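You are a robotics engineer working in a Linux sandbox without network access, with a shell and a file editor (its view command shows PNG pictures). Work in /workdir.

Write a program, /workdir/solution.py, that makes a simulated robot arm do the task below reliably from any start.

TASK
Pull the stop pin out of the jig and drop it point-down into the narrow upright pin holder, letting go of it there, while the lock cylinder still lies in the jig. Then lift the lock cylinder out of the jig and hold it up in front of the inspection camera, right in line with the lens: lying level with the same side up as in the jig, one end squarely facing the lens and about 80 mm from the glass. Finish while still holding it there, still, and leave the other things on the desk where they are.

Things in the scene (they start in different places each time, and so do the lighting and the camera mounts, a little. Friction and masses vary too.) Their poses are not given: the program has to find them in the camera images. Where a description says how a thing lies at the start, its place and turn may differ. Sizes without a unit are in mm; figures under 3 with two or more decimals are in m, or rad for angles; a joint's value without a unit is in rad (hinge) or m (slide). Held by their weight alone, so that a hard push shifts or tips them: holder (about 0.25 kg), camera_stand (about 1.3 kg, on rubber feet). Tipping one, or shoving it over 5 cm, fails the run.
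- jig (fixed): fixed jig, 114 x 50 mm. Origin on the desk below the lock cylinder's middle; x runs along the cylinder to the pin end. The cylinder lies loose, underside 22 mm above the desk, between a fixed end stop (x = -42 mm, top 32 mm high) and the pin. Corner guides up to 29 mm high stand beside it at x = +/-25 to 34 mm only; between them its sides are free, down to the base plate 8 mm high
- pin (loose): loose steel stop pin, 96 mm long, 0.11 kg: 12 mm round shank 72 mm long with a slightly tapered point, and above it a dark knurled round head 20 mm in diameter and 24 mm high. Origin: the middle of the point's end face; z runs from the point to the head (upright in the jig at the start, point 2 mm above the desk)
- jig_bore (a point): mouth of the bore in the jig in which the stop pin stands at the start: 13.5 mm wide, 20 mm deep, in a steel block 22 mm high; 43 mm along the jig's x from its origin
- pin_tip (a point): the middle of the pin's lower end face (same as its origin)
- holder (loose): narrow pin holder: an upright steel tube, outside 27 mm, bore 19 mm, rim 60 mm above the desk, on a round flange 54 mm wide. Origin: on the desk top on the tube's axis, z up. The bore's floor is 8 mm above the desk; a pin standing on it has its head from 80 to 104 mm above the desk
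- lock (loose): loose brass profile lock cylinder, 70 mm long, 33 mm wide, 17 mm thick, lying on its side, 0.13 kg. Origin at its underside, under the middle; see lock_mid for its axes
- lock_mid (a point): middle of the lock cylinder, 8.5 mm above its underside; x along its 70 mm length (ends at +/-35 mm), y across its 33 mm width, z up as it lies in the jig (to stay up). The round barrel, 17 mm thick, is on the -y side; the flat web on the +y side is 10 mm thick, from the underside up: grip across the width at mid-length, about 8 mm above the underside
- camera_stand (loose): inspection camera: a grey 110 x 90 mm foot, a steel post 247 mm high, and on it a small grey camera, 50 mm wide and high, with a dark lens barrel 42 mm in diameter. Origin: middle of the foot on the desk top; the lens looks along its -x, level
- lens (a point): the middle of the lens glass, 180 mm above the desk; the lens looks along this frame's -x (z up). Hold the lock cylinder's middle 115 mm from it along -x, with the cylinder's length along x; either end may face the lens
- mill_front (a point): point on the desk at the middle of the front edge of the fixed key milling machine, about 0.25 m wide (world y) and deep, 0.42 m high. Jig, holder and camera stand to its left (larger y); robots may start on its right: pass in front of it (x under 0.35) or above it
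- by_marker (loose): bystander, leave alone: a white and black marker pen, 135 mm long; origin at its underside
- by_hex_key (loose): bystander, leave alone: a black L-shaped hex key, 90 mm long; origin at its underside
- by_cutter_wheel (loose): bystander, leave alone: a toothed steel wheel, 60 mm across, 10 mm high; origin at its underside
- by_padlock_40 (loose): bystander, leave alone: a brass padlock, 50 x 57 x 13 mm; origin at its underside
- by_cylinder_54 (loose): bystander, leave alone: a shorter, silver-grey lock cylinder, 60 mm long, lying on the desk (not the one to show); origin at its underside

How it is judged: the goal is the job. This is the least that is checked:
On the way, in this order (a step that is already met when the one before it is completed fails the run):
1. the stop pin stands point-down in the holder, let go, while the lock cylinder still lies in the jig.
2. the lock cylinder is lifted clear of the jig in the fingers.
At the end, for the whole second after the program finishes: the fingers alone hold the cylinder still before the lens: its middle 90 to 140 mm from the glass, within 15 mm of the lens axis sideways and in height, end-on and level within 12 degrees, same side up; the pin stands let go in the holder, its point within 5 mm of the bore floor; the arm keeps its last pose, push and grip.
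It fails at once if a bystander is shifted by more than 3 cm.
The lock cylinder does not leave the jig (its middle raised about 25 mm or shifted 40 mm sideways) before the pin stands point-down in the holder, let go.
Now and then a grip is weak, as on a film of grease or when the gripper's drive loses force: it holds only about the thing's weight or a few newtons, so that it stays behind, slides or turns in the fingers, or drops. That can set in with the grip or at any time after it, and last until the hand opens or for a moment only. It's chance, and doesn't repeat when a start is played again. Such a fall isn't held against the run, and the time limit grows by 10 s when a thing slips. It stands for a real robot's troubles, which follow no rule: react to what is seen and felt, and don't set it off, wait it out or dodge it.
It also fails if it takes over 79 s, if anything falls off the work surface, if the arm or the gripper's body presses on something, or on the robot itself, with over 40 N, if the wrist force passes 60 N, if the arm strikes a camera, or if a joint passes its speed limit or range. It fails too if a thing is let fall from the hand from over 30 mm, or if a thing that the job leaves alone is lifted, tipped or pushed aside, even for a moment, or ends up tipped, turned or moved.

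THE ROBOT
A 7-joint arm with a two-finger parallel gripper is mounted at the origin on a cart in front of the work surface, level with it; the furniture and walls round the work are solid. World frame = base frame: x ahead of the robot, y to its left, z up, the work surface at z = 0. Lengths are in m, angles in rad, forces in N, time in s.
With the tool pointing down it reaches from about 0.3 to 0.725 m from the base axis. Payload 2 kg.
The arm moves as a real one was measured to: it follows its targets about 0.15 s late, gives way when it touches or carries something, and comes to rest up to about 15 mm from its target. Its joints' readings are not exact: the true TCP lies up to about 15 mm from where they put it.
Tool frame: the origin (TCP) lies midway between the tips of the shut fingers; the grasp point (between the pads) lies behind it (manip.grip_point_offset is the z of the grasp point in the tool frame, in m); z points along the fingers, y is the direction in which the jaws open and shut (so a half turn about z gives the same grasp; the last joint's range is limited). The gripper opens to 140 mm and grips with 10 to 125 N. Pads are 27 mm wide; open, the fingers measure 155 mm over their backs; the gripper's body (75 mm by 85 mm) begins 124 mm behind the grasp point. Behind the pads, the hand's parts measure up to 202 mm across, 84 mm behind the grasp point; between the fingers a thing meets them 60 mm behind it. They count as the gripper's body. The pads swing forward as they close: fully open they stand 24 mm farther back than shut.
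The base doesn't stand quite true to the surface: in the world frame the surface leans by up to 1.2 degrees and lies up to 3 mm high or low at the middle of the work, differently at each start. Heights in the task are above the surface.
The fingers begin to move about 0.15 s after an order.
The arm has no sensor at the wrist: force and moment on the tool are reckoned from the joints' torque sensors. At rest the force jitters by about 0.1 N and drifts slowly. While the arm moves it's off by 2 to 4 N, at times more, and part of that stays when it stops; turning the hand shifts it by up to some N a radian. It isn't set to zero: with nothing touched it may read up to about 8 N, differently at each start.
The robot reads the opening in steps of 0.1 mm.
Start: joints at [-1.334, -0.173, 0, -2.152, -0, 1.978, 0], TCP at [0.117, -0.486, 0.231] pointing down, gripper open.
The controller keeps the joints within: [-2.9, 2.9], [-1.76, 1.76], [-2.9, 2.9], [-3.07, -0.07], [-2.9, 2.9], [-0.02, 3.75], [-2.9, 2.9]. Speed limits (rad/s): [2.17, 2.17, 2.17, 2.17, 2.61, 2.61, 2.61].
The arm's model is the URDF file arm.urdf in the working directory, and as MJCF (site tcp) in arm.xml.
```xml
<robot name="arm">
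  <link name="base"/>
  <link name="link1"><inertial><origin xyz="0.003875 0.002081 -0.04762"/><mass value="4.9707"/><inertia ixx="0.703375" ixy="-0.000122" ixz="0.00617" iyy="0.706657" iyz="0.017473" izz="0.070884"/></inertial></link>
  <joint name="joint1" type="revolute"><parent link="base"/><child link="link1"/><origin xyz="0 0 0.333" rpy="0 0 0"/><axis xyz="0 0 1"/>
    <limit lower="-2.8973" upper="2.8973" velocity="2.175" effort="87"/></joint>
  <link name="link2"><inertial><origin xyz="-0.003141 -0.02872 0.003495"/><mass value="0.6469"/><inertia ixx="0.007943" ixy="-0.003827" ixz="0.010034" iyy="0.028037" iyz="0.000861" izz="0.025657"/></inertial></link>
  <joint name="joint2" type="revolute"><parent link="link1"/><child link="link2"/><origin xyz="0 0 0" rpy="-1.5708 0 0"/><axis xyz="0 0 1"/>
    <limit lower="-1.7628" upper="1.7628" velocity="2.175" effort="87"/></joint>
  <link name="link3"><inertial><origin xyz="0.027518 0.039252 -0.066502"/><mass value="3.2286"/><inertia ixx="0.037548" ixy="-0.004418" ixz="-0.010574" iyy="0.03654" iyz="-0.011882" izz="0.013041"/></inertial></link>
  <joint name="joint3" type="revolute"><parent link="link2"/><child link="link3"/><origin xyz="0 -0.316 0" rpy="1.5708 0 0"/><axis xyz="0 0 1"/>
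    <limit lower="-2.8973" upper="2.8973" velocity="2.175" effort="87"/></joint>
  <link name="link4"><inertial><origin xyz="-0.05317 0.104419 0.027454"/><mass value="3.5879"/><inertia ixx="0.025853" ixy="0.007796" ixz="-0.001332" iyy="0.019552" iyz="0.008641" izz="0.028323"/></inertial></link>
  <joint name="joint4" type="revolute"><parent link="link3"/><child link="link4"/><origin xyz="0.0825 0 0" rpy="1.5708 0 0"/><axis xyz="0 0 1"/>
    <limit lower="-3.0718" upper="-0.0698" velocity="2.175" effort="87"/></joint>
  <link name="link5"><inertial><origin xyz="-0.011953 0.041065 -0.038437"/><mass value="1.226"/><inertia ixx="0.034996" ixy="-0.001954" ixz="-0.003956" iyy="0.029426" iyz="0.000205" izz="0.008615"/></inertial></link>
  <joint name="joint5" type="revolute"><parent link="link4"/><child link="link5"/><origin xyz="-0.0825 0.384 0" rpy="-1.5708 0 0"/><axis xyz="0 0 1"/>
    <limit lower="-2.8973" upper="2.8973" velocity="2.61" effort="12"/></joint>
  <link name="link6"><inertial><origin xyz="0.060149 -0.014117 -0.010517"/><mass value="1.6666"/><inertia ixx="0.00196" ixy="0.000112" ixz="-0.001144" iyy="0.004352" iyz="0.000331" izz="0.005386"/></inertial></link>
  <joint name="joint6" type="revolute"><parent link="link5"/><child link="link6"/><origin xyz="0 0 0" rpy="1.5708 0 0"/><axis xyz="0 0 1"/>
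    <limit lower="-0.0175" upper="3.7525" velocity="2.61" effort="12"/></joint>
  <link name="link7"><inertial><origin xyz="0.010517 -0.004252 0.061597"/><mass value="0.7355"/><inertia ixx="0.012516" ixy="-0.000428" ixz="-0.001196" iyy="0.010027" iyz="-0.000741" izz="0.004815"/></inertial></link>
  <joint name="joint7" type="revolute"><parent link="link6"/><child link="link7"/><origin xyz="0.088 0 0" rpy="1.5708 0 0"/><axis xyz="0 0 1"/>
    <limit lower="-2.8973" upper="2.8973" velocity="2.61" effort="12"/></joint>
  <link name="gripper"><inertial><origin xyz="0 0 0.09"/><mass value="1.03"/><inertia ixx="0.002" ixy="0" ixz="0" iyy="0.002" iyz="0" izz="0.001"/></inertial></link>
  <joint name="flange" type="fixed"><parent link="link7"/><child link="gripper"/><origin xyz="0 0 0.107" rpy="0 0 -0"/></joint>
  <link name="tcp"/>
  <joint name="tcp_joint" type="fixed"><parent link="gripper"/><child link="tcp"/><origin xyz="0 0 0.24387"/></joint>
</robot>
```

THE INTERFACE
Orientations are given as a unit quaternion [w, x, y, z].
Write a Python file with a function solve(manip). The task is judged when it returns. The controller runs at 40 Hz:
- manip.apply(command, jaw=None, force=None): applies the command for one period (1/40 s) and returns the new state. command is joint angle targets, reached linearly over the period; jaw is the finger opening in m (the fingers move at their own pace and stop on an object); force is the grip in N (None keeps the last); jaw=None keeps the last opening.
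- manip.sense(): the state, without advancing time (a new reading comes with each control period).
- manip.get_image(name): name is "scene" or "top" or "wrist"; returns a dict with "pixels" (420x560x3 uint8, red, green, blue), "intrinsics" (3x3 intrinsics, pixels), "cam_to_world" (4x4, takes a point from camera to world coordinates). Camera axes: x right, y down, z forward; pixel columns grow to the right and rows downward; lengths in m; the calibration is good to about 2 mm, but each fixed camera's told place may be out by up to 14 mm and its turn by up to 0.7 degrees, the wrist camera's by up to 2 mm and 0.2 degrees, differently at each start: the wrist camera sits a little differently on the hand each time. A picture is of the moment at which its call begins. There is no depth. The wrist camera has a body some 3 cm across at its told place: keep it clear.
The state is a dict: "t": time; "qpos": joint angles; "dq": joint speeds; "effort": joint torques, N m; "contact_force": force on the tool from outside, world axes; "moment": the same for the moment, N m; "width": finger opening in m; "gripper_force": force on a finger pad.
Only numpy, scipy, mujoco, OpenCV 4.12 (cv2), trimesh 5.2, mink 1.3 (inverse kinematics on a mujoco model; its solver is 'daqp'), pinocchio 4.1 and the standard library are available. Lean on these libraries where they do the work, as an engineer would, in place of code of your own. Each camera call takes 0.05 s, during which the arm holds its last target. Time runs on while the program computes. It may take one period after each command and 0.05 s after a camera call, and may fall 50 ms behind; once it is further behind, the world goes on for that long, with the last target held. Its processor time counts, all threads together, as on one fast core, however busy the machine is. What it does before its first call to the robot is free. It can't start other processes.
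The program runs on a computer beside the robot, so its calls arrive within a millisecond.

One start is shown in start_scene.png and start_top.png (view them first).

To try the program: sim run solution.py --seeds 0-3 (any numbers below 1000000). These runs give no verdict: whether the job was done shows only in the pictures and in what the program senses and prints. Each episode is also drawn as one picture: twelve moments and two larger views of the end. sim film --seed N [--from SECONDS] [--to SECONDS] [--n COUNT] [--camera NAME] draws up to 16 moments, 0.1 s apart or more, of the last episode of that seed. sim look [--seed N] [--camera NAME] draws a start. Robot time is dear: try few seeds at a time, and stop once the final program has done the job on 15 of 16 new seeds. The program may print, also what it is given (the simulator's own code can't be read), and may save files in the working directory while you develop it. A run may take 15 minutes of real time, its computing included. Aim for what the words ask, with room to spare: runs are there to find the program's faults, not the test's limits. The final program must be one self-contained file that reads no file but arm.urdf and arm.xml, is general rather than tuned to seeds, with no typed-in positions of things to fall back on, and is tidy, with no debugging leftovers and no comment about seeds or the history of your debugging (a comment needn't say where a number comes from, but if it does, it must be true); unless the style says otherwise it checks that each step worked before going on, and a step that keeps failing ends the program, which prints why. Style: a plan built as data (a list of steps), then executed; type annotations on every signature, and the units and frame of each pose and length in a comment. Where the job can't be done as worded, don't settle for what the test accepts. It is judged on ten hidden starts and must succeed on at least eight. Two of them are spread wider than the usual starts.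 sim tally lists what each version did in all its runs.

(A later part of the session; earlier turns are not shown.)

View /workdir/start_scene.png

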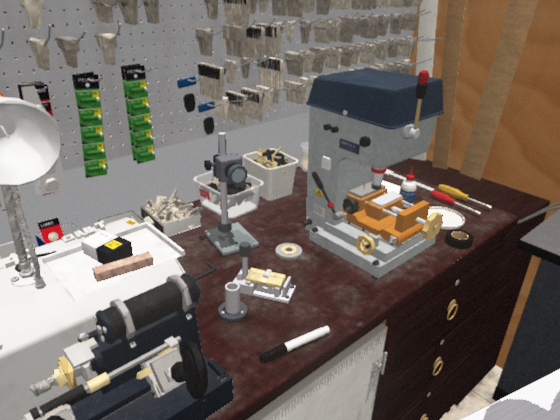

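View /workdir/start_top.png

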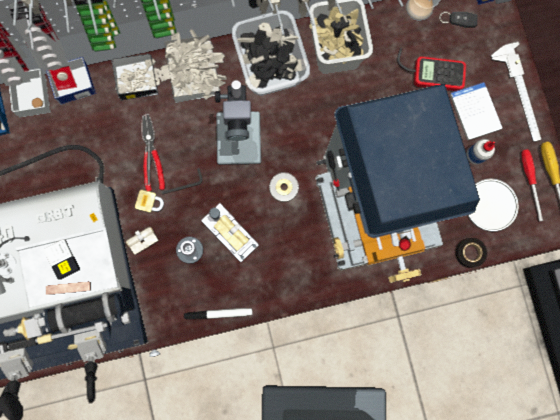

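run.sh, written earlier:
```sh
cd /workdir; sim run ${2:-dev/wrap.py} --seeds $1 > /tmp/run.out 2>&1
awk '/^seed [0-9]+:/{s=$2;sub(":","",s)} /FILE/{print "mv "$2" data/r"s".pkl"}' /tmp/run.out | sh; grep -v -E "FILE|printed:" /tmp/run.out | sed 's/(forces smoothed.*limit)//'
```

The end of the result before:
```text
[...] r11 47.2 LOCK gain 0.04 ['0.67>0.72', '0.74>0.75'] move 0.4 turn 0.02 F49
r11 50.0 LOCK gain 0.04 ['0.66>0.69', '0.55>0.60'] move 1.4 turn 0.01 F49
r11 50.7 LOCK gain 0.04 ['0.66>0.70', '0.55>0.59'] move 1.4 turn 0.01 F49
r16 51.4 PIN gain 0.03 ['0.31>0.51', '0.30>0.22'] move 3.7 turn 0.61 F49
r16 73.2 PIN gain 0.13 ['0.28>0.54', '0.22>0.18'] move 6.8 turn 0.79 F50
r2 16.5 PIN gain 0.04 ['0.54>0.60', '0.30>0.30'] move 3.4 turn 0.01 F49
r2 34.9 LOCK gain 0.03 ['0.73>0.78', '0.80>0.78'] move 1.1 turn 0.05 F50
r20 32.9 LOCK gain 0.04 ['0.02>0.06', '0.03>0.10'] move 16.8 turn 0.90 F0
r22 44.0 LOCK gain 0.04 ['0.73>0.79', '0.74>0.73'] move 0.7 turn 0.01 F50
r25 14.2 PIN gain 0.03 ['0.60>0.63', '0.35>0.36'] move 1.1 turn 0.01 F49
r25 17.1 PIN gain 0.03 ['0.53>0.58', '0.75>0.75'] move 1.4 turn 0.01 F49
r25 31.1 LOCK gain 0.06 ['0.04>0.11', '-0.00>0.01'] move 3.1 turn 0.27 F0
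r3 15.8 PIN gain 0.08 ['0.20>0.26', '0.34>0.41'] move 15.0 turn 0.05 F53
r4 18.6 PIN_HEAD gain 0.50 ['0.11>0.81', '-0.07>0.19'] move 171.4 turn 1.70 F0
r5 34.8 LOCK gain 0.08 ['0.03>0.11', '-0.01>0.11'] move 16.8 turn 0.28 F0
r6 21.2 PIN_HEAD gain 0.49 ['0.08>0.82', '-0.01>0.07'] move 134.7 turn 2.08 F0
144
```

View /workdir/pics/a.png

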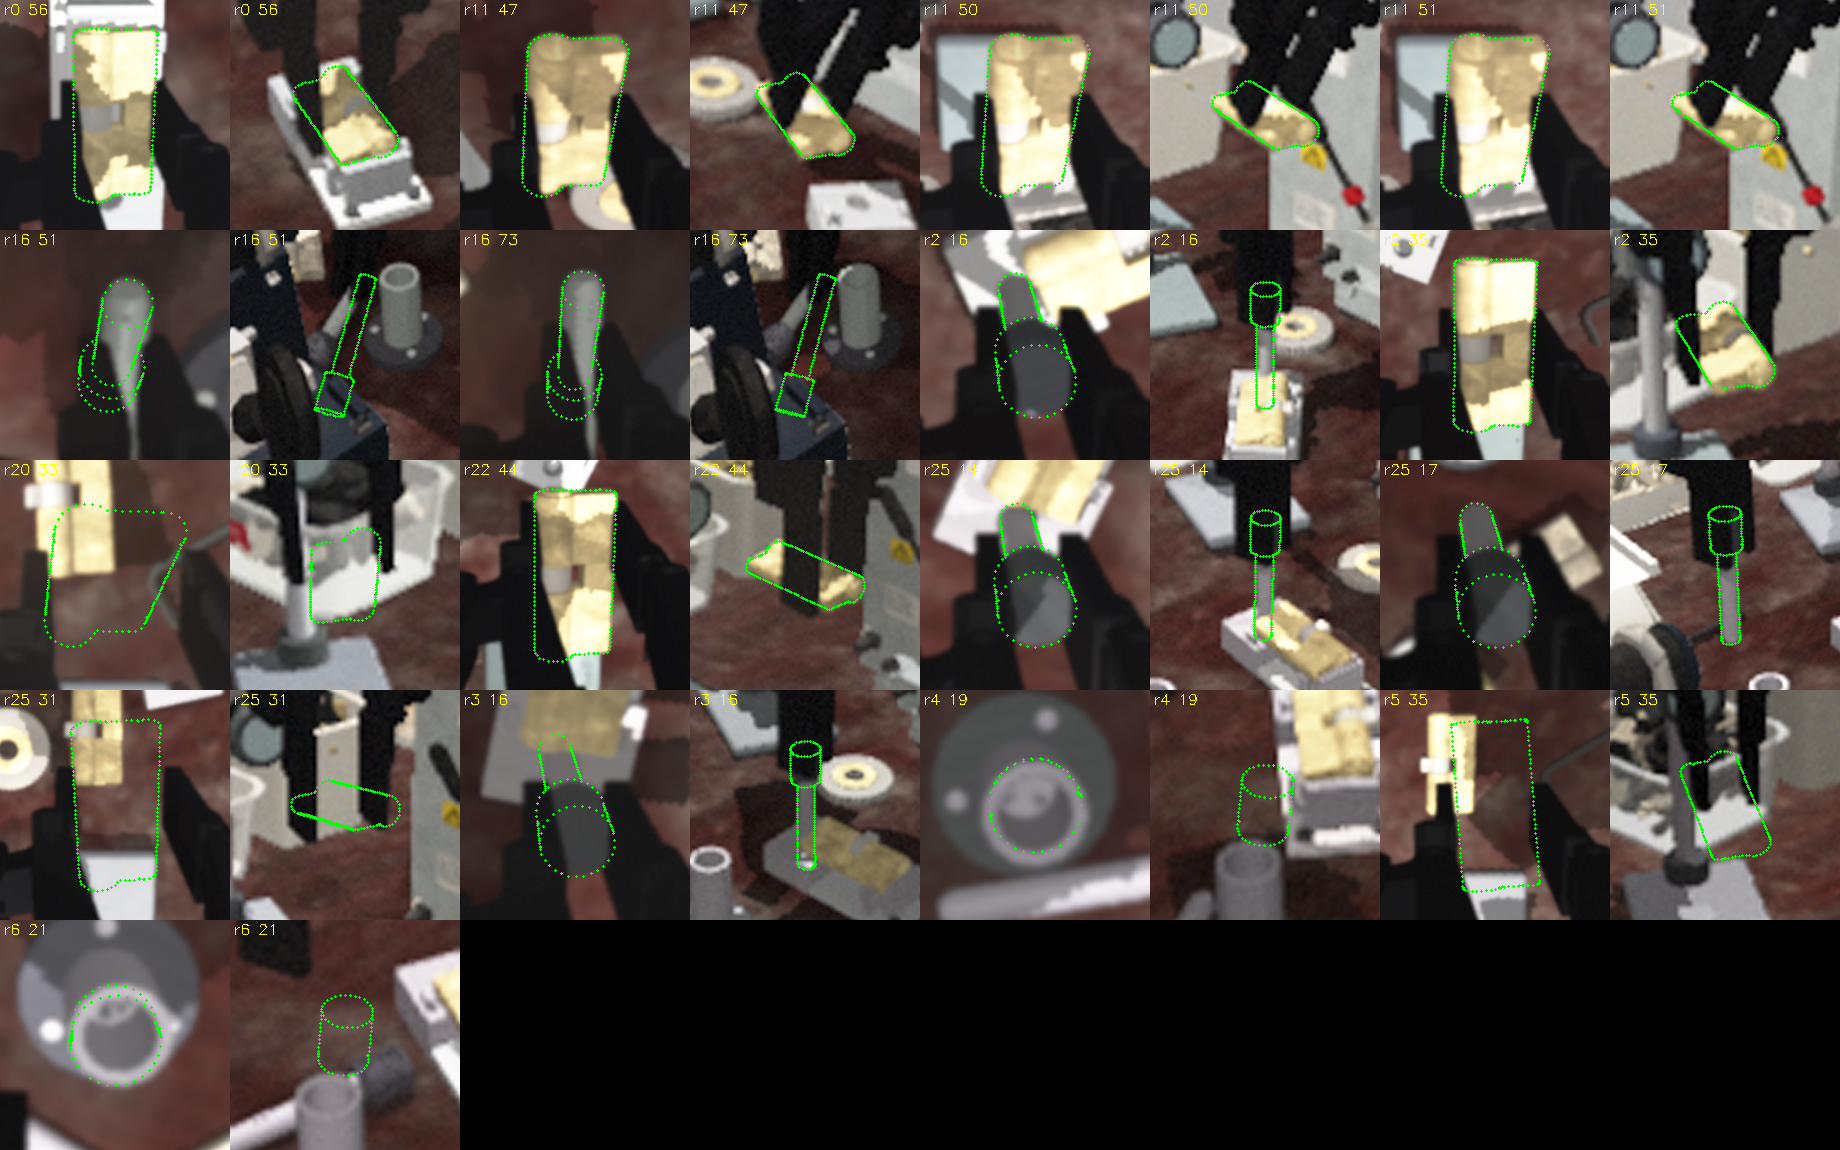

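```bash
cd /workdir && cat > dev/fix4.py <<'EOF'
s = open('solution.py').read()
def rep(a, b):
    global s
    assert s.count(a) == 1, (s.count(a), a)
    s = s.replace(a, b)
def between(a, b, new):
    global s
    i = s.index(a); j = s.index(b, i); s = s[:i] + new + s[j:]
rep('''        has_slipped = slipped.score > score(views, item.shape, steady) + 0.06
''', '''        has_slipped = (slipped.score > score(views, item.shape, steady) + 0.06
                       and scene.support(item.shape, slipped.pose)[0] >= scene.support(item.shape, steady)[0])
''')
rep('''    def locate(self, item: Item, in_place: Callable[[Sequence[View]], bool]) -> None:
        """Move the arm out of the way and, unless `in_place` then sees the item where it belongs, search for it."""
''', '''    def at_rest(self, item: Item, views: Sequence[View]) -> bool:
        """Whether the views show the item where it last lay."""
        at = self.rest_pose()  # world frame
        if item is STOP_PIN and self.pin_is_upright():
            return any(pin_stands(view, at, 0.08) for view in views)
        match = fit(views, item.shape, at, loose(0.001, 0.0005, 0.005, 0.02))
        return bool(match.score > SEEN and np.linalg.norm((match.pose - at)[:3, 3]) < 0.004)

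    def locate(self, item: Item) -> None:
        """Move the arm out of the fixed cameras' way and find out what has become of the item."""
''')
rep('''        if not in_place([top.view, scene.view]):
            self.set_rest_pose(self.search(item, top.view, scene.view))
''', '''        views = [top.view, scene.view]
        if not (self.at_rest(item, views) or item is STOP_PIN and self.pin_in_holder(views)):
            self.set_rest_pose(self.search(item, *views))
''')
between('    def pin_in_jig(', '    def pin_in_holder(', '')
between('        self.resting = PIN_IN_JIG\n', '    def over_holder(', '''        if STOP_PIN.name not in self.touched:
            self.resting = PIN_IN_JIG
        elif not self.at_rest(STOP_PIN, self.views("wrist", "scene")) and not self.look_at_holder():
            self.locate(STOP_PIN)

''')
between('    def lock_in_jig(', '    def check_lock_face(', '''    def find_lock(self) -> None:
        self.back_off(CYLINDER)
        if CYLINDER.name not in self.touched:
            self.resting = LOCK_IN_JIG
        elif not self.at_rest(CYLINDER, self.views("wrist", "scene")):
            self.locate(CYLINDER)

''')
open('solution.py', 'w').write(s)
EOF
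grep -c "def at_rest" solution.py || python dev/fix4.py; awk 'length>120{print FNR": "length}' solution.py; python -c "import solution"
echo "[('carry pin',0.6)]" > dev/cases; rmdir data/lk*; sh dev/run.sh 16 dev/drop.py; echo "[('insert pin',1.9)]" > dev/cases; rmdir data/lk*; sh dev/run.sh 1019 dev/drop.py; echo "[('lift pin',0.1)]" > dev/cases; rmdir data/lk*; sh dev/run.sh 13 dev/drop.py
```

```text
0
seed 16: stopped at 79.00 s: out of time (79.0 s, 3.48 s of it while the program computed)
  peaks : {'wrist_N': 5.81, 'joint_speed': 0.71}
    CASE ('carry pin', 0.6)
    0.1 s  survey | 1.7 s  pass mill | 5.3 s  look over desk | 7.1 s  look at stand | 9.5 s  find pin | 9.5 s  grip pin | 14.2 s  lift pin | 16.4 s  carry pin | 'carry pin' failed: the pin slipped out of the fingers. | 17.6 s  find pin | 26.6 s  lay pin clear | 'lay pin clear' failed: the fingers press the pin with only 8 N. | 33.9 s  find pin | 36.1 s  lay pin clear | 48.9 s  grip pin | 'grip pin' failed: the fingers press the pin with only 26 N. | 54.3 s  find pin | 56.9 s  grip pin | 62.2 s  lift pin | 64.6 s  carry pin | 68.4 s  insert pin | 71.2 s  release pin | 73.0 s  find lock | 73.0 s  grip lock
seed 16 drawn, picture: /workdir/pics/film_90_16.png
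1 run
seed 1019: ran (36.0 s, 2.23 s of it while the program computed)
  peaks : {'wrist_N': 11.09, 'joint_speed': 0.55}
    CASE ('insert pin', 1.9)
    0.1 s  survey | 1.2 s  pass mill | 4.7 s  look over desk | 6.5 s  look at stand | 8.3 s  find pin | 8.3 s  grip pin | 13.0 s  lift pin | 15.2 s  carry pin | 18.4 s  insert pin | 21.0 s  release pin | 24.9 s  find lock | 24.9 s  grip lock | 29.6 s  lift lock | 31.9 s  show lock | Done: the pin is in its holder and the lock cylinder is before the lens.
seed 1019 drawn, picture: /workdir/pics/film_91_1019.png
1 run
seed 13: ran (40.58 s, 2.65 s of it while the program computed)
  peaks : {'wrist_N': 6.92, 'joint_speed': 0.55}
    CASE ('lift pin', 0.1)
    0.1 s  survey | 1.2 s  pass mill | 4.8 s  look over desk | 6.5 s  look at stand | 8.7 s  find pin | 8.7 s  grip pin | 13.5 s  lift pin | 'lift pin' failed: the pin does not come up with the fingers. | 16.0 s  find pin | 17.4 s  grip pin | 20.9 s  lift pin | 23.0 s  carry pin | 24.9 s  insert pin | 27.6 s  release pin | 29.5 s  find lock | 29.5 s  grip lock | 34.2 s  lift lock | 36.5 s  show lock | Done: the pin is in its holder and the lock cylinder is before the lens.
seed 13 drawn, picture: /workdir/pics/film_92_13.png
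1 run
```

```bash
cd /workdir && md5sum solution.py; sim run solution.py --seeds 200-203 > data/v200.txt; grep -vE "^ +[0-9.]+ s  |printed|drawn" data/v200.txt; python dev/ends.py 200 201 202 203
```

View /workdir/pics/ends.png

```text
a2b636c4d71b885cf8f87e12bb4c30a9  solution.py
seed 200: ran (32.42 s, 2.12 s of it while the program computed)
  peaks (forces smoothed over 0.04 s; joint_speed as a share of its limit): {'wrist_N': 6.96, 'joint_speed': 0.55}
    Done: the pin is in its holder and the lock cylinder is before the lens.
seed 201: ran (38.94 s, 2.27 s of it while the program computed)
  peaks (forces smoothed over 0.04 s; joint_speed as a share of its limit): {'wrist_N': 6.95, 'joint_speed': 0.55}
    'grip pin' failed: the fingers press the pin with only 4 N.
    Done: the pin is in its holder and the lock cylinder is before the lens.
seed 202: ran (38.96 s, 2.38 s of it while the program computed)
  peaks (forces smoothed over 0.04 s; joint_speed as a share of its limit): {'wrist_N': 5.32, 'joint_speed': 0.55}
    'grip pin' failed: the fingers press the pin with only 5 N.
    Done: the pin is in its holder and the lock cylinder is before the lens.
seed 203: ran (33.3 s, 2.35 s of it while the program computed)
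  peaks (forces smoothed over 0.04 s; joint_speed as a share of its limit): {'wrist_N': 6.26, 'joint_speed': 0.6}
    Done: the pin is in its holder and the lock cylinder is before the lens.
4 run
```

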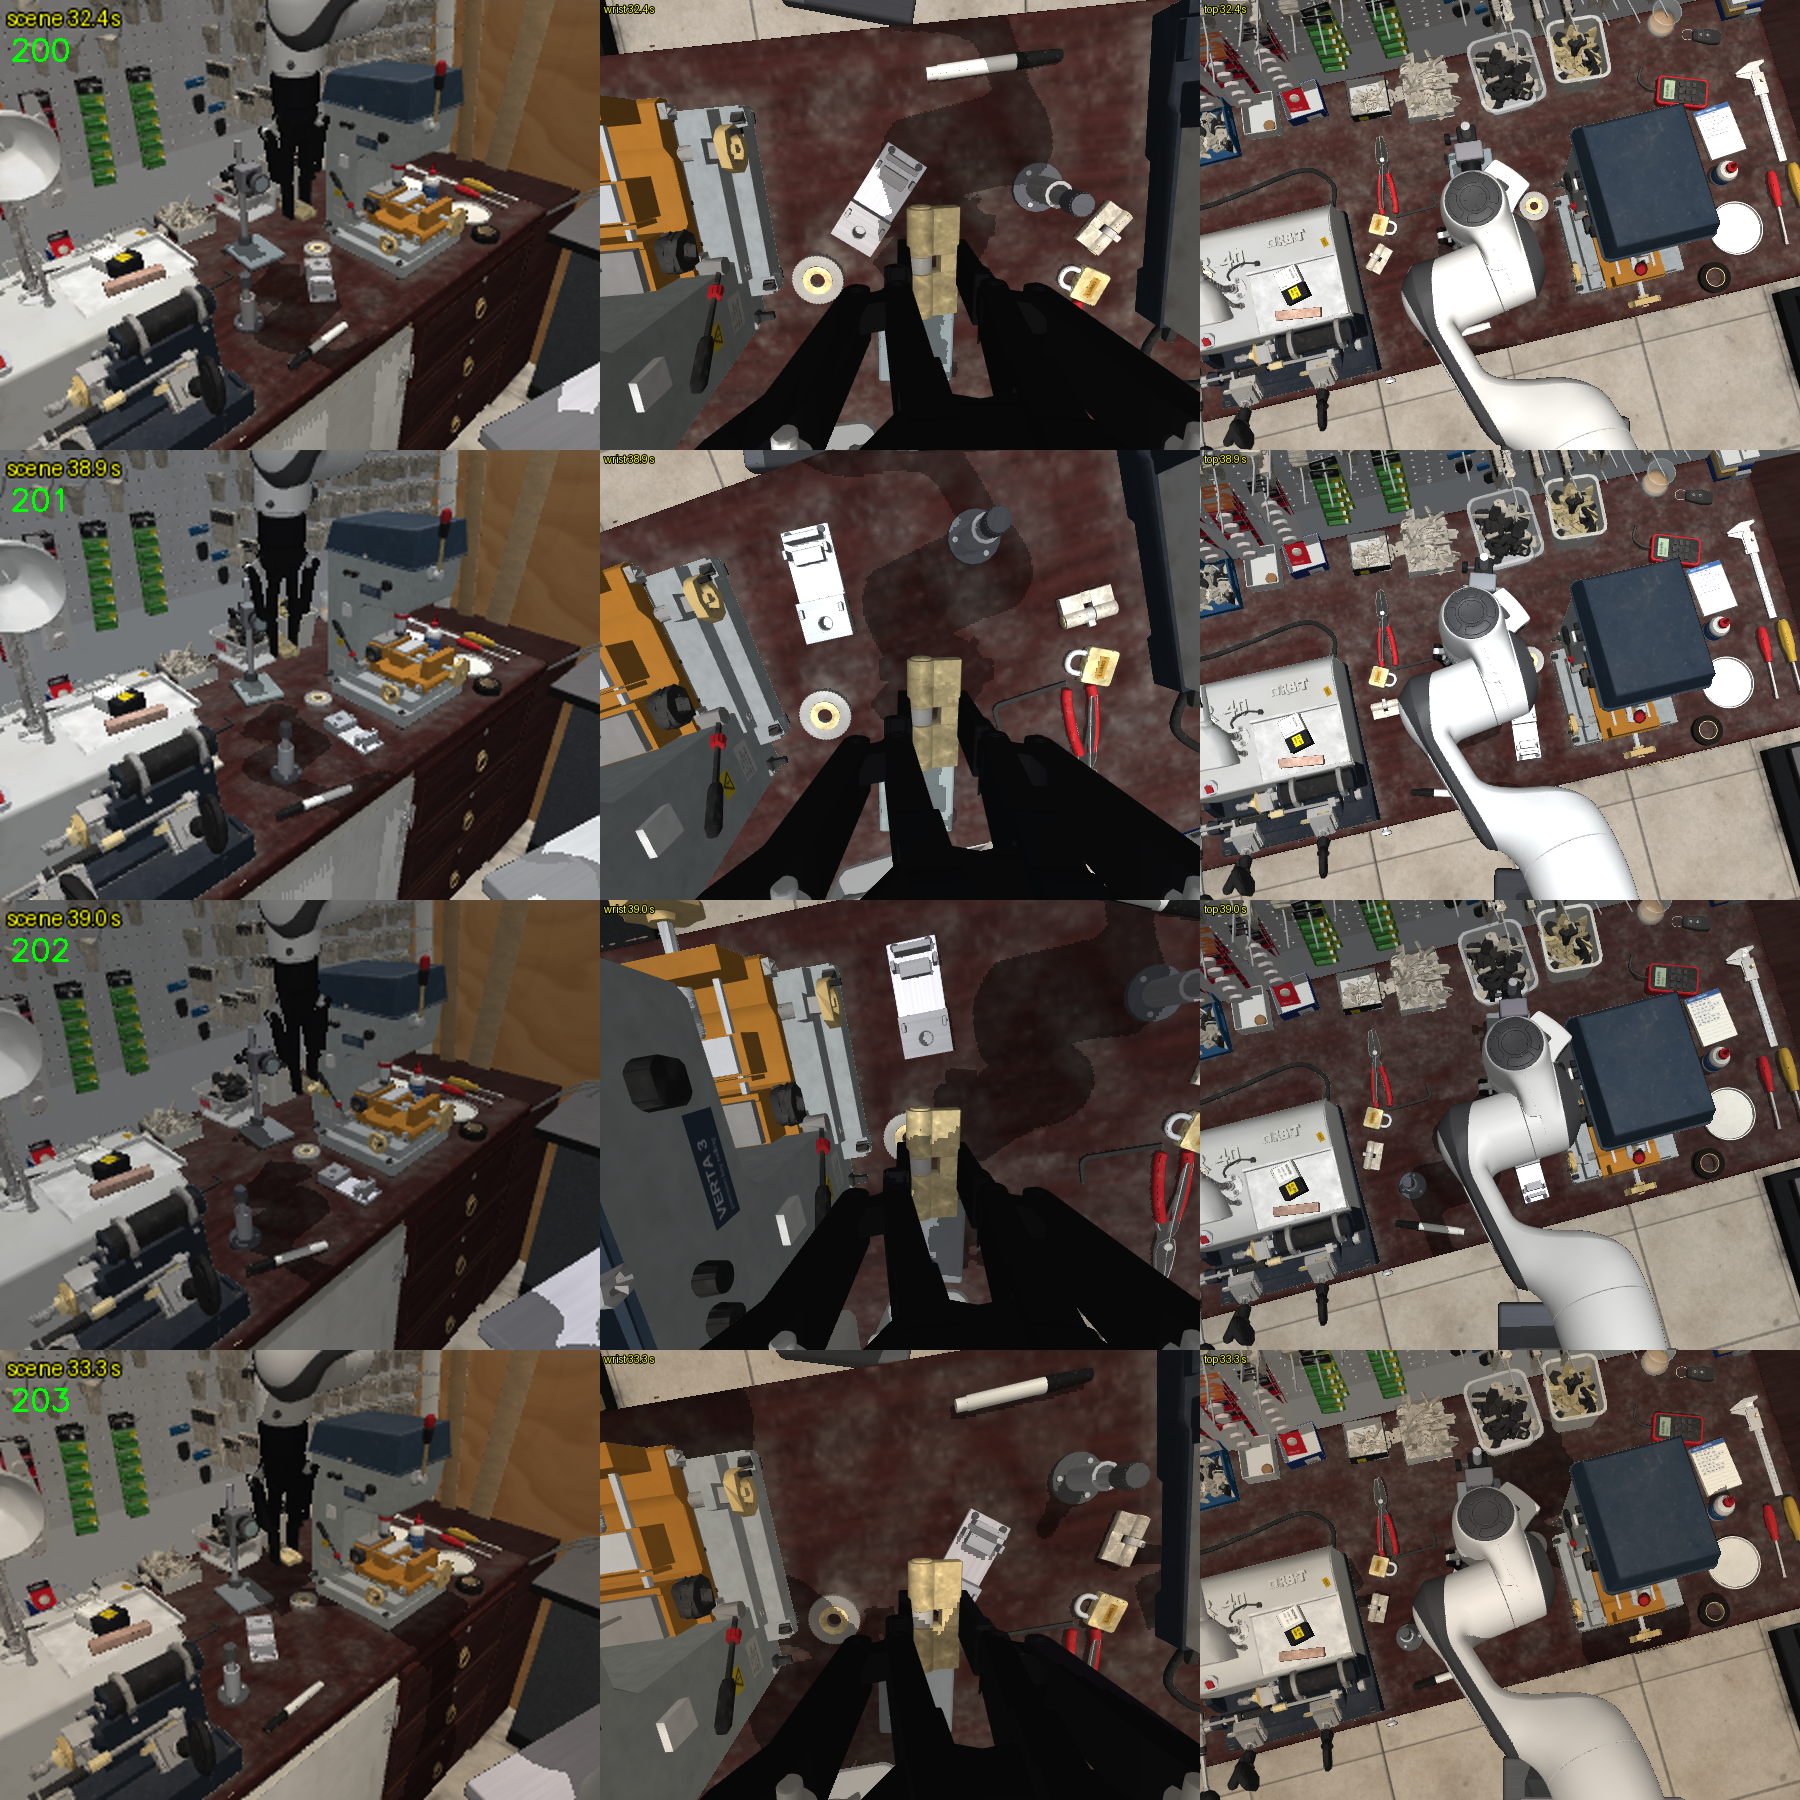

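```bash
cd /workdir && md5sum solution.py; sed -i "s#np.vstack(rows))#cv2.resize(np.vstack(rows),None,fx=.7,fy=.7,interpolation=cv2.INTER_AREA))#" dev/ends.py; [ -s data/v204.txt ] || sim run solution.py --seeds 204-207 > data/v204.txt; grep -vE "^ +[0-9.]+ s  |printed|drawn" data/v204.txt; python dev/ends.py 204 205 206 207
```

View /workdir/pics/ends.png

```text
a2b636c4d71b885cf8f87e12bb4c30a9  solution.py
seed 204: ran (33.81 s, 2.11 s of it while the program computed)
  peaks (forces smoothed over 0.04 s; joint_speed as a share of its limit): {'wrist_N': 7.17, 'joint_speed': 0.55}
    Done: the pin is in its holder and the lock cylinder is before the lens.
seed 205: ran (38.04 s, 1.89 s of it while the program computed)
  peaks (forces smoothed over 0.04 s; joint_speed as a share of its limit): {'wrist_N': 5.14, 'joint_speed': 0.51}
    'grip pin' failed: the fingers press the pin with only 12 N.
    Done: the pin is in its holder and the lock cylinder is before the lens.
seed 206: ran (33.08 s, 1.98 s of it while the program computed)
  peaks (forces smoothed over 0.04 s; joint_speed as a share of its limit): {'wrist_N': 6.15, 'joint_speed': 0.57}
    Done: the pin is in its holder and the lock cylinder is before the lens.
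seed 207: ran (32.9 s, 1.85 s of it while the program computed)
  peaks (forces smoothed over 0.04 s; joint_speed as a share of its limit): {'wrist_N': 7.2, 'joint_speed': 0.56}
    Done: the pin is in its holder and the lock cylinder is before the lens.
4 run
```

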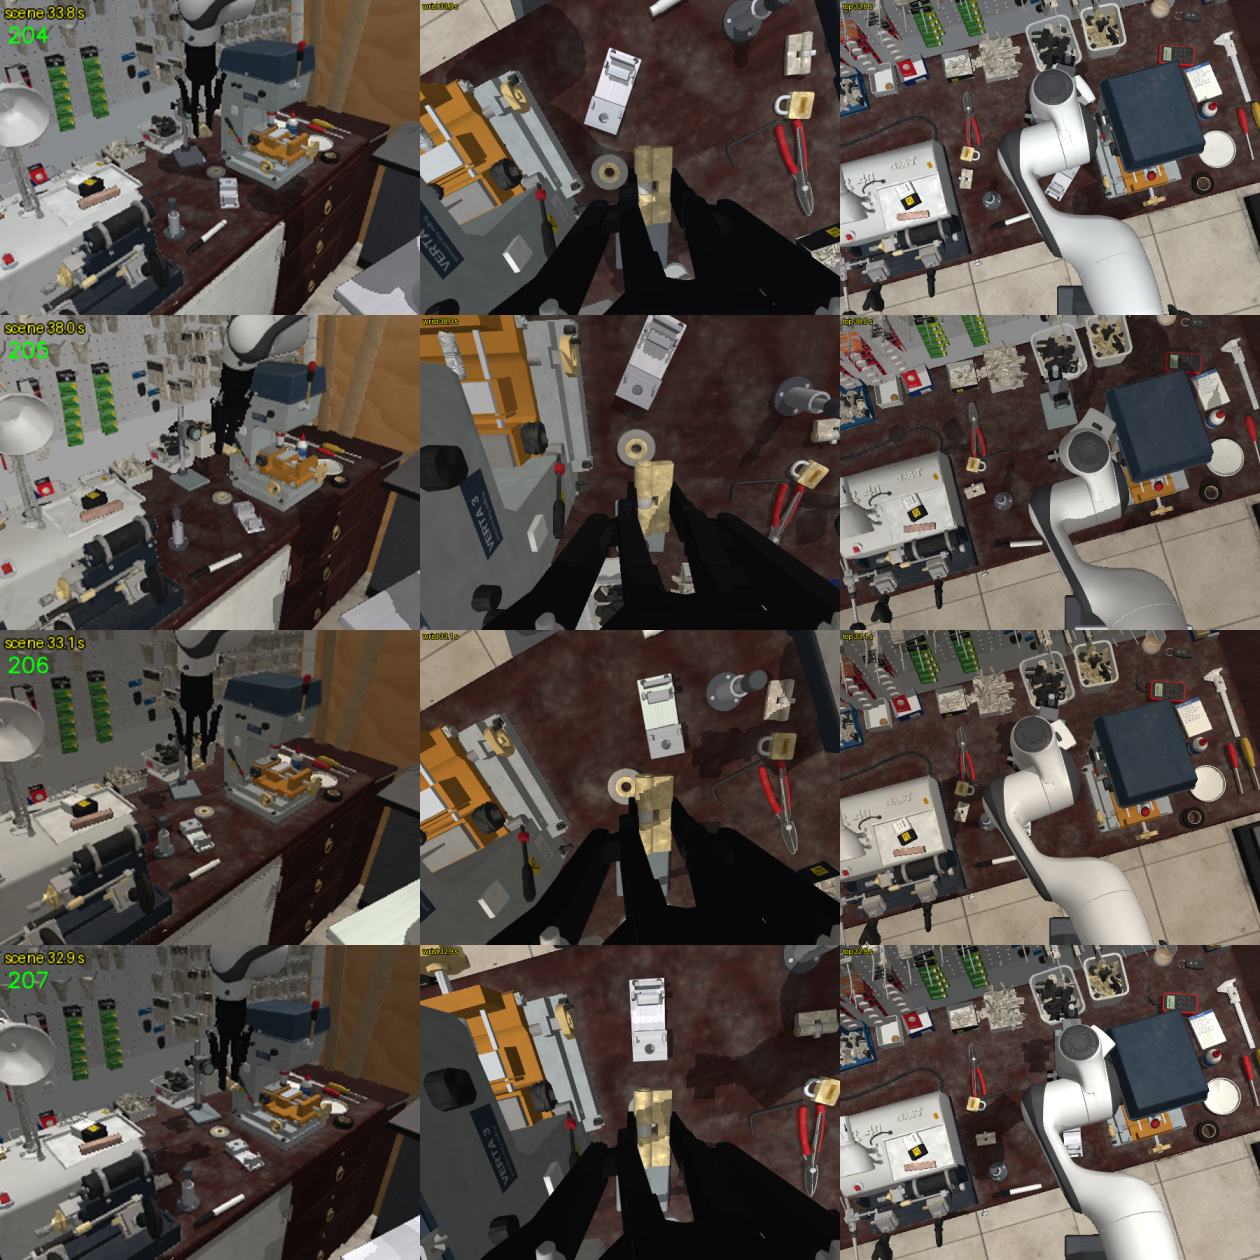

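```bash
cd /workdir && [ -s data/v208.txt ] || sim run solution.py --seeds 208-211 > data/v208.txt; grep -vE "^ +[0-9.]+ s  |printed|drawn" data/v208.txt; python dev/ends.py 208 209 210 211
```

View /workdir/pics/ends.png

```text
seed 208: ran (32.88 s, 2.03 s of it while the program computed)
  peaks (forces smoothed over 0.04 s; joint_speed as a share of its limit): {'wrist_N': 3.11, 'joint_speed': 0.58}
    Done: the pin is in its holder and the lock cylinder is before the lens.
seed 209: ran (32.19 s, 1.92 s of it while the program computed)
  peaks (forces smoothed over 0.04 s; joint_speed as a share of its limit): {'wrist_N': 9.86, 'joint_speed': 0.55}
    Done: the pin is in its holder and the lock cylinder is before the lens.
seed 210: ran (33.2 s, 2.1 s of it while the program computed)
  peaks (forces smoothed over 0.04 s; joint_speed as a share of its limit): {'wrist_N': 5.09, 'joint_speed': 0.56}
    Done: the pin is in its holder and the lock cylinder is before the lens.
seed 211: ran (31.73 s, 2.23 s of it while the program computed)
  peaks (forces smoothed over 0.04 s; joint_speed as a share of its limit): {'wrist_N': 5.13, 'joint_speed': 0.56}
    Done: the pin is in its holder and the lock cylinder is before the lens.
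4 run
```

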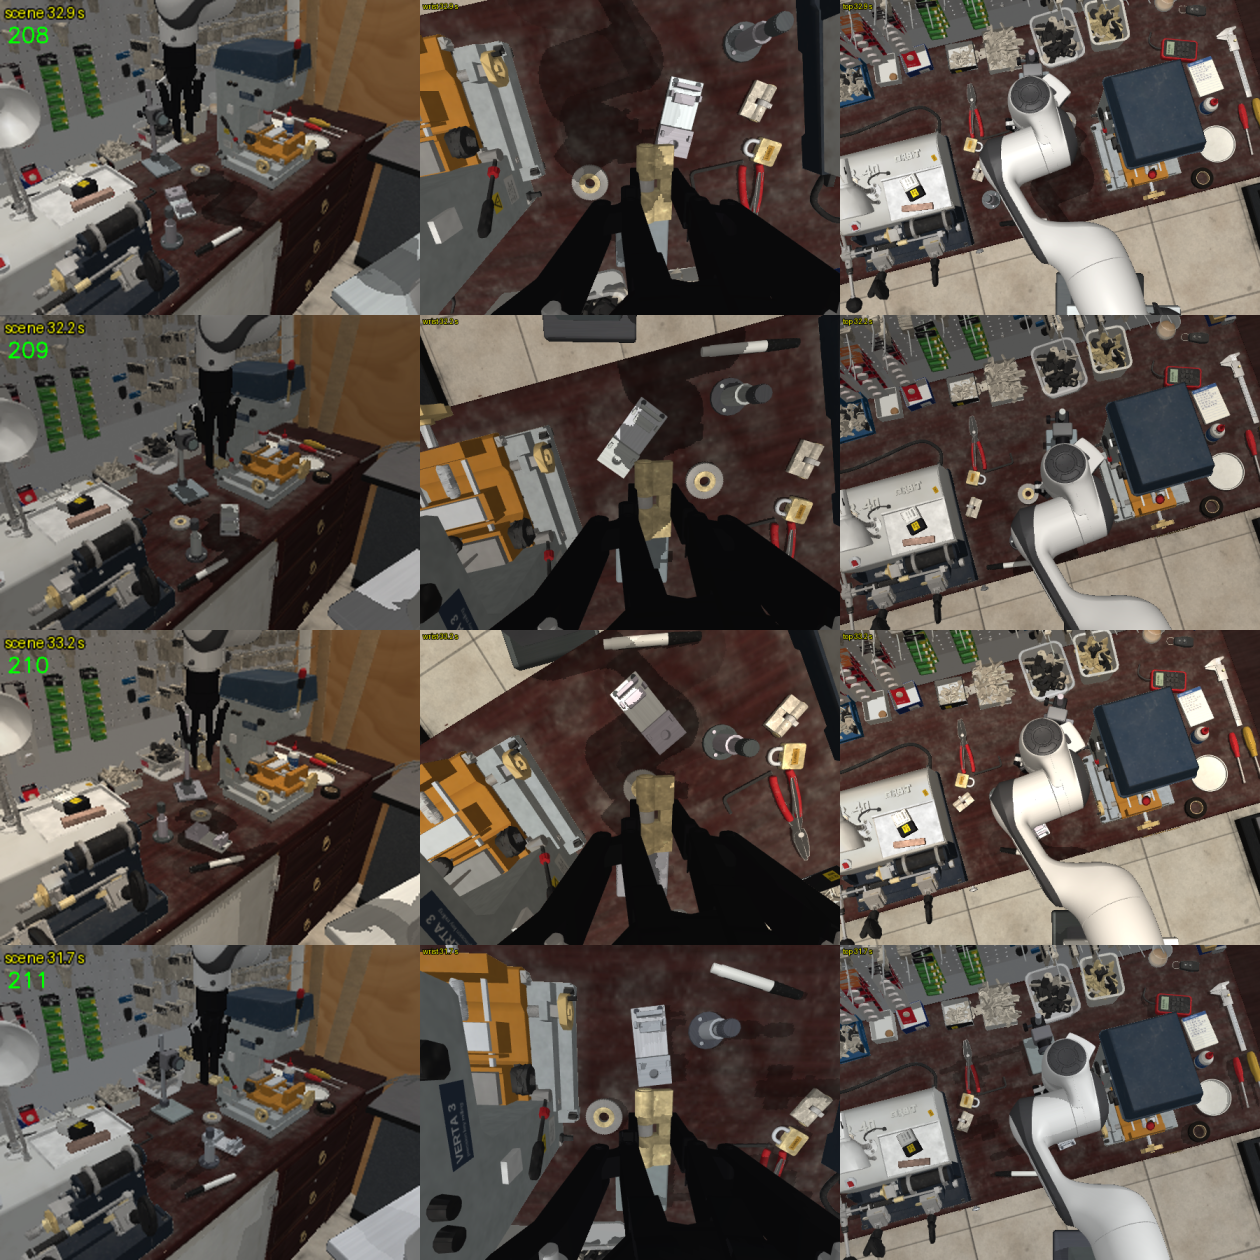

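```bash
cd /workdir && [ -s data/v212.txt ] || sim run solution.py --seeds 212-215 > data/v212.txt; grep -vE "^ +[0-9.]+ s  |printed|drawn" data/v212.txt; python dev/ends.py 212 213 214 215; sim tally | tail -9; md5sum solution.py; python - <<'EOF'
import ast,re
s=open('/workdir/solution.py').read();t=ast.parse(s)
F=[n for n in ast.walk(t) if isinstance(n,ast.FunctionDef)]
print('unannotated',[n.name for n in F if n.returns is None or any(a.annotation is None and a.arg!='self' for a in n.args.args)])
print('unused',[n for n in {f.name for f in F}|set(re.findall(r'^\s*([A-Z_]{2,}) =',s,re.M)) if len(re.findall(r'\b'+n+r'\b',s))<2])
print(re.findall(r'(?i).*(?:seed|debug|todo|open\(|pickle).*',s))
EOF
```

View /workdir/pics/ends.png

```text
seed 212: ran (33.28 s, 2.23 s of it while the program computed)
  peaks (forces smoothed over 0.04 s; joint_speed as a share of its limit): {'wrist_N': 6.1, 'joint_speed': 0.51}
    Done: the pin is in its holder and the lock cylinder is before the lens.
seed 213: ran (32.35 s, 2.12 s of it while the program computed)
  peaks (forces smoothed over 0.04 s; joint_speed as a share of its limit): {'wrist_N': 4.55, 'joint_speed': 0.55}
    Done: the pin is in its holder and the lock cylinder is before the lens.
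seed 214: ran (32.5 s, 1.95 s of it while the program computed)
  peaks (forces smoothed over 0.04 s; joint_speed as a share of its limit): {'wrist_N': 4.78, 'joint_speed': 0.58}
    Done: the pin is in its holder and the lock cylinder is before the lens.
seed 215: ran (32.51 s, 1.96 s of it while the program computed)
  peaks (forces smoothed over 0.04 s; joint_speed as a share of its limit): {'wrist_N': 5.28, 'joint_speed': 0.55}
    Done: the pin is in its holder and the lock cylinder is before the lens.
4 run
version 3, dev/probe3.py: 24 runs, on seeds 12-35; peak wrist force 0 N, highest fall 0 mm, largest shift of a thing to be left alone 0 mm
version 4, dev/wrap.py: 1 runs, on seeds 0; peak wrist force 3 N, highest fall 0 mm, largest shift of a thing to be left alone 0 mm
version 5, dev/wrap.py: 10 runs, on seeds 0-3,13-14,19,106,1019; peak wrist force 7 N, highest fall 0 mm, largest shift of a thing to be left alone 0 mm
version 6, dev/drop.py: 20 runs, on seeds 4-9,15-17,20-23; peak wrist force 38 N, highest fall 147 mm, largest shift of a thing to be left alone 10 mm
version 7, dev/drop.py: 4 runs, on seeds 8-11; peak wrist force 8 N, highest fall 135 mm, largest shift of a thing to be left alone 11 mm
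version 8, dev/drop.py: 10 runs, on seeds 13,16,24-25,1019; peak wrist force 56 N, highest fall 904 mm, largest shift of a thing to be left alone 4 mm
version 9, solution.py: 8 runs, on seeds 100-107; peak wrist force 7 N, highest fall 1 mm, largest shift of a thing to be left alone 0 mm
version 10, dev/stop.py: 1 runs, on seeds 106; peak wrist force 5 N, highest fall 0 mm, largest shift of a thing to be left alone 0 mm
version 11, solution.py as it stands: 16 runs, on seeds 200-215; peak wrist force 10 N, highest fall 0 mm, largest shift of a thing to be left alone 0 mm
a2b636c4d71b885cf8f87e12bb4c30a9  solution.py
unannotated []
unused []
[]
```

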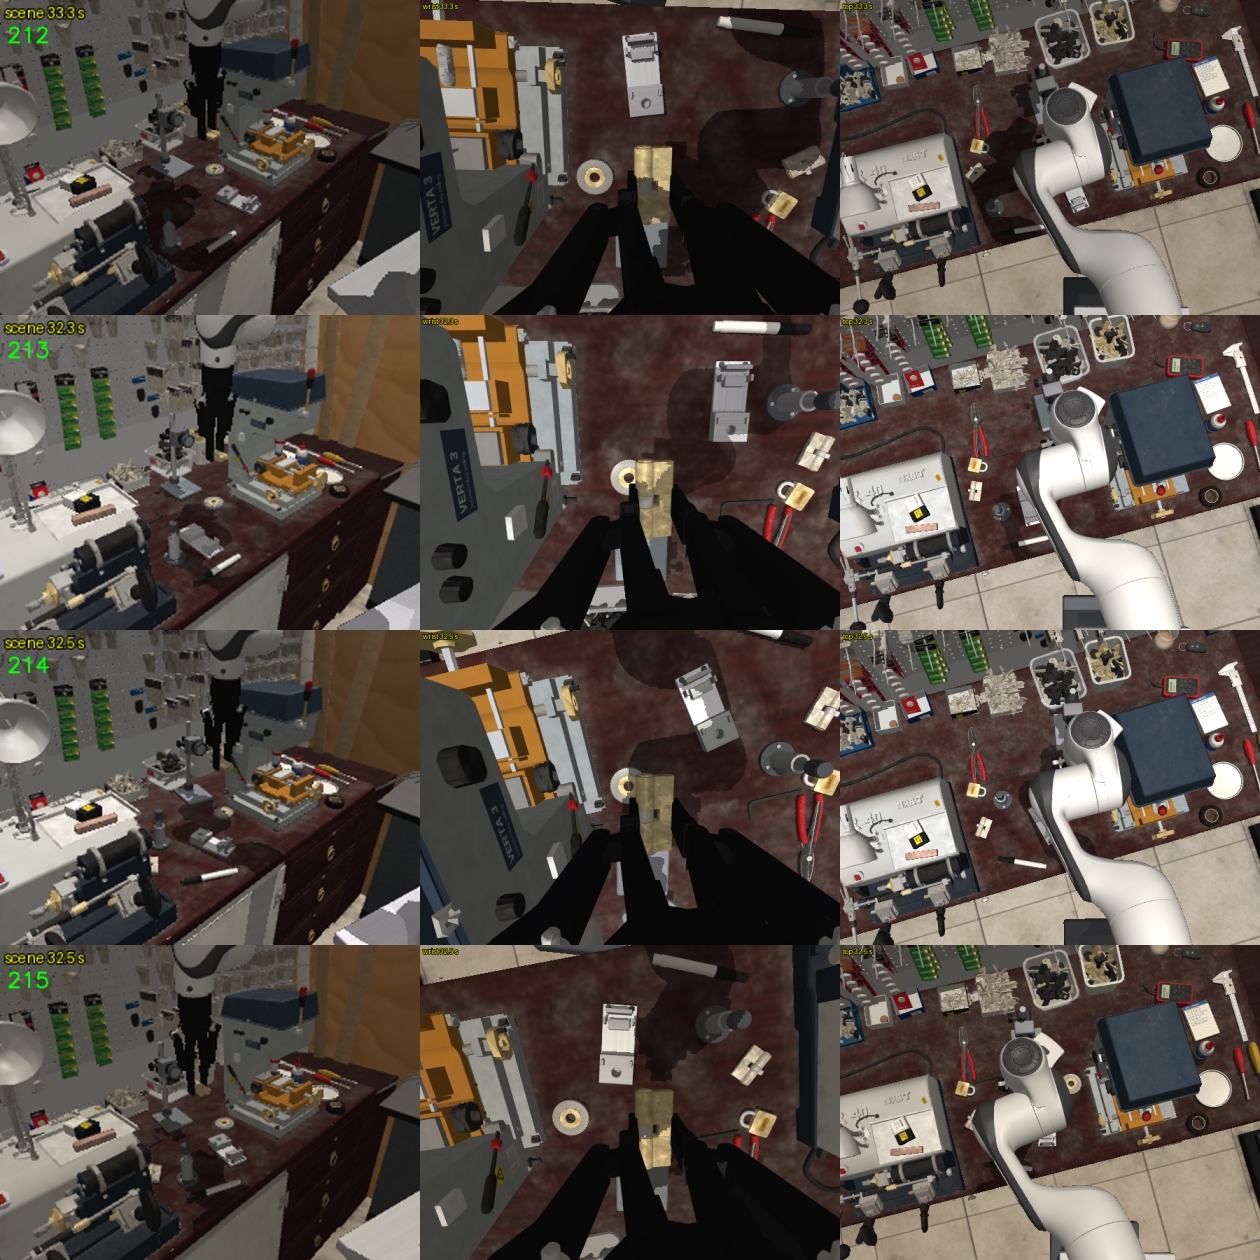

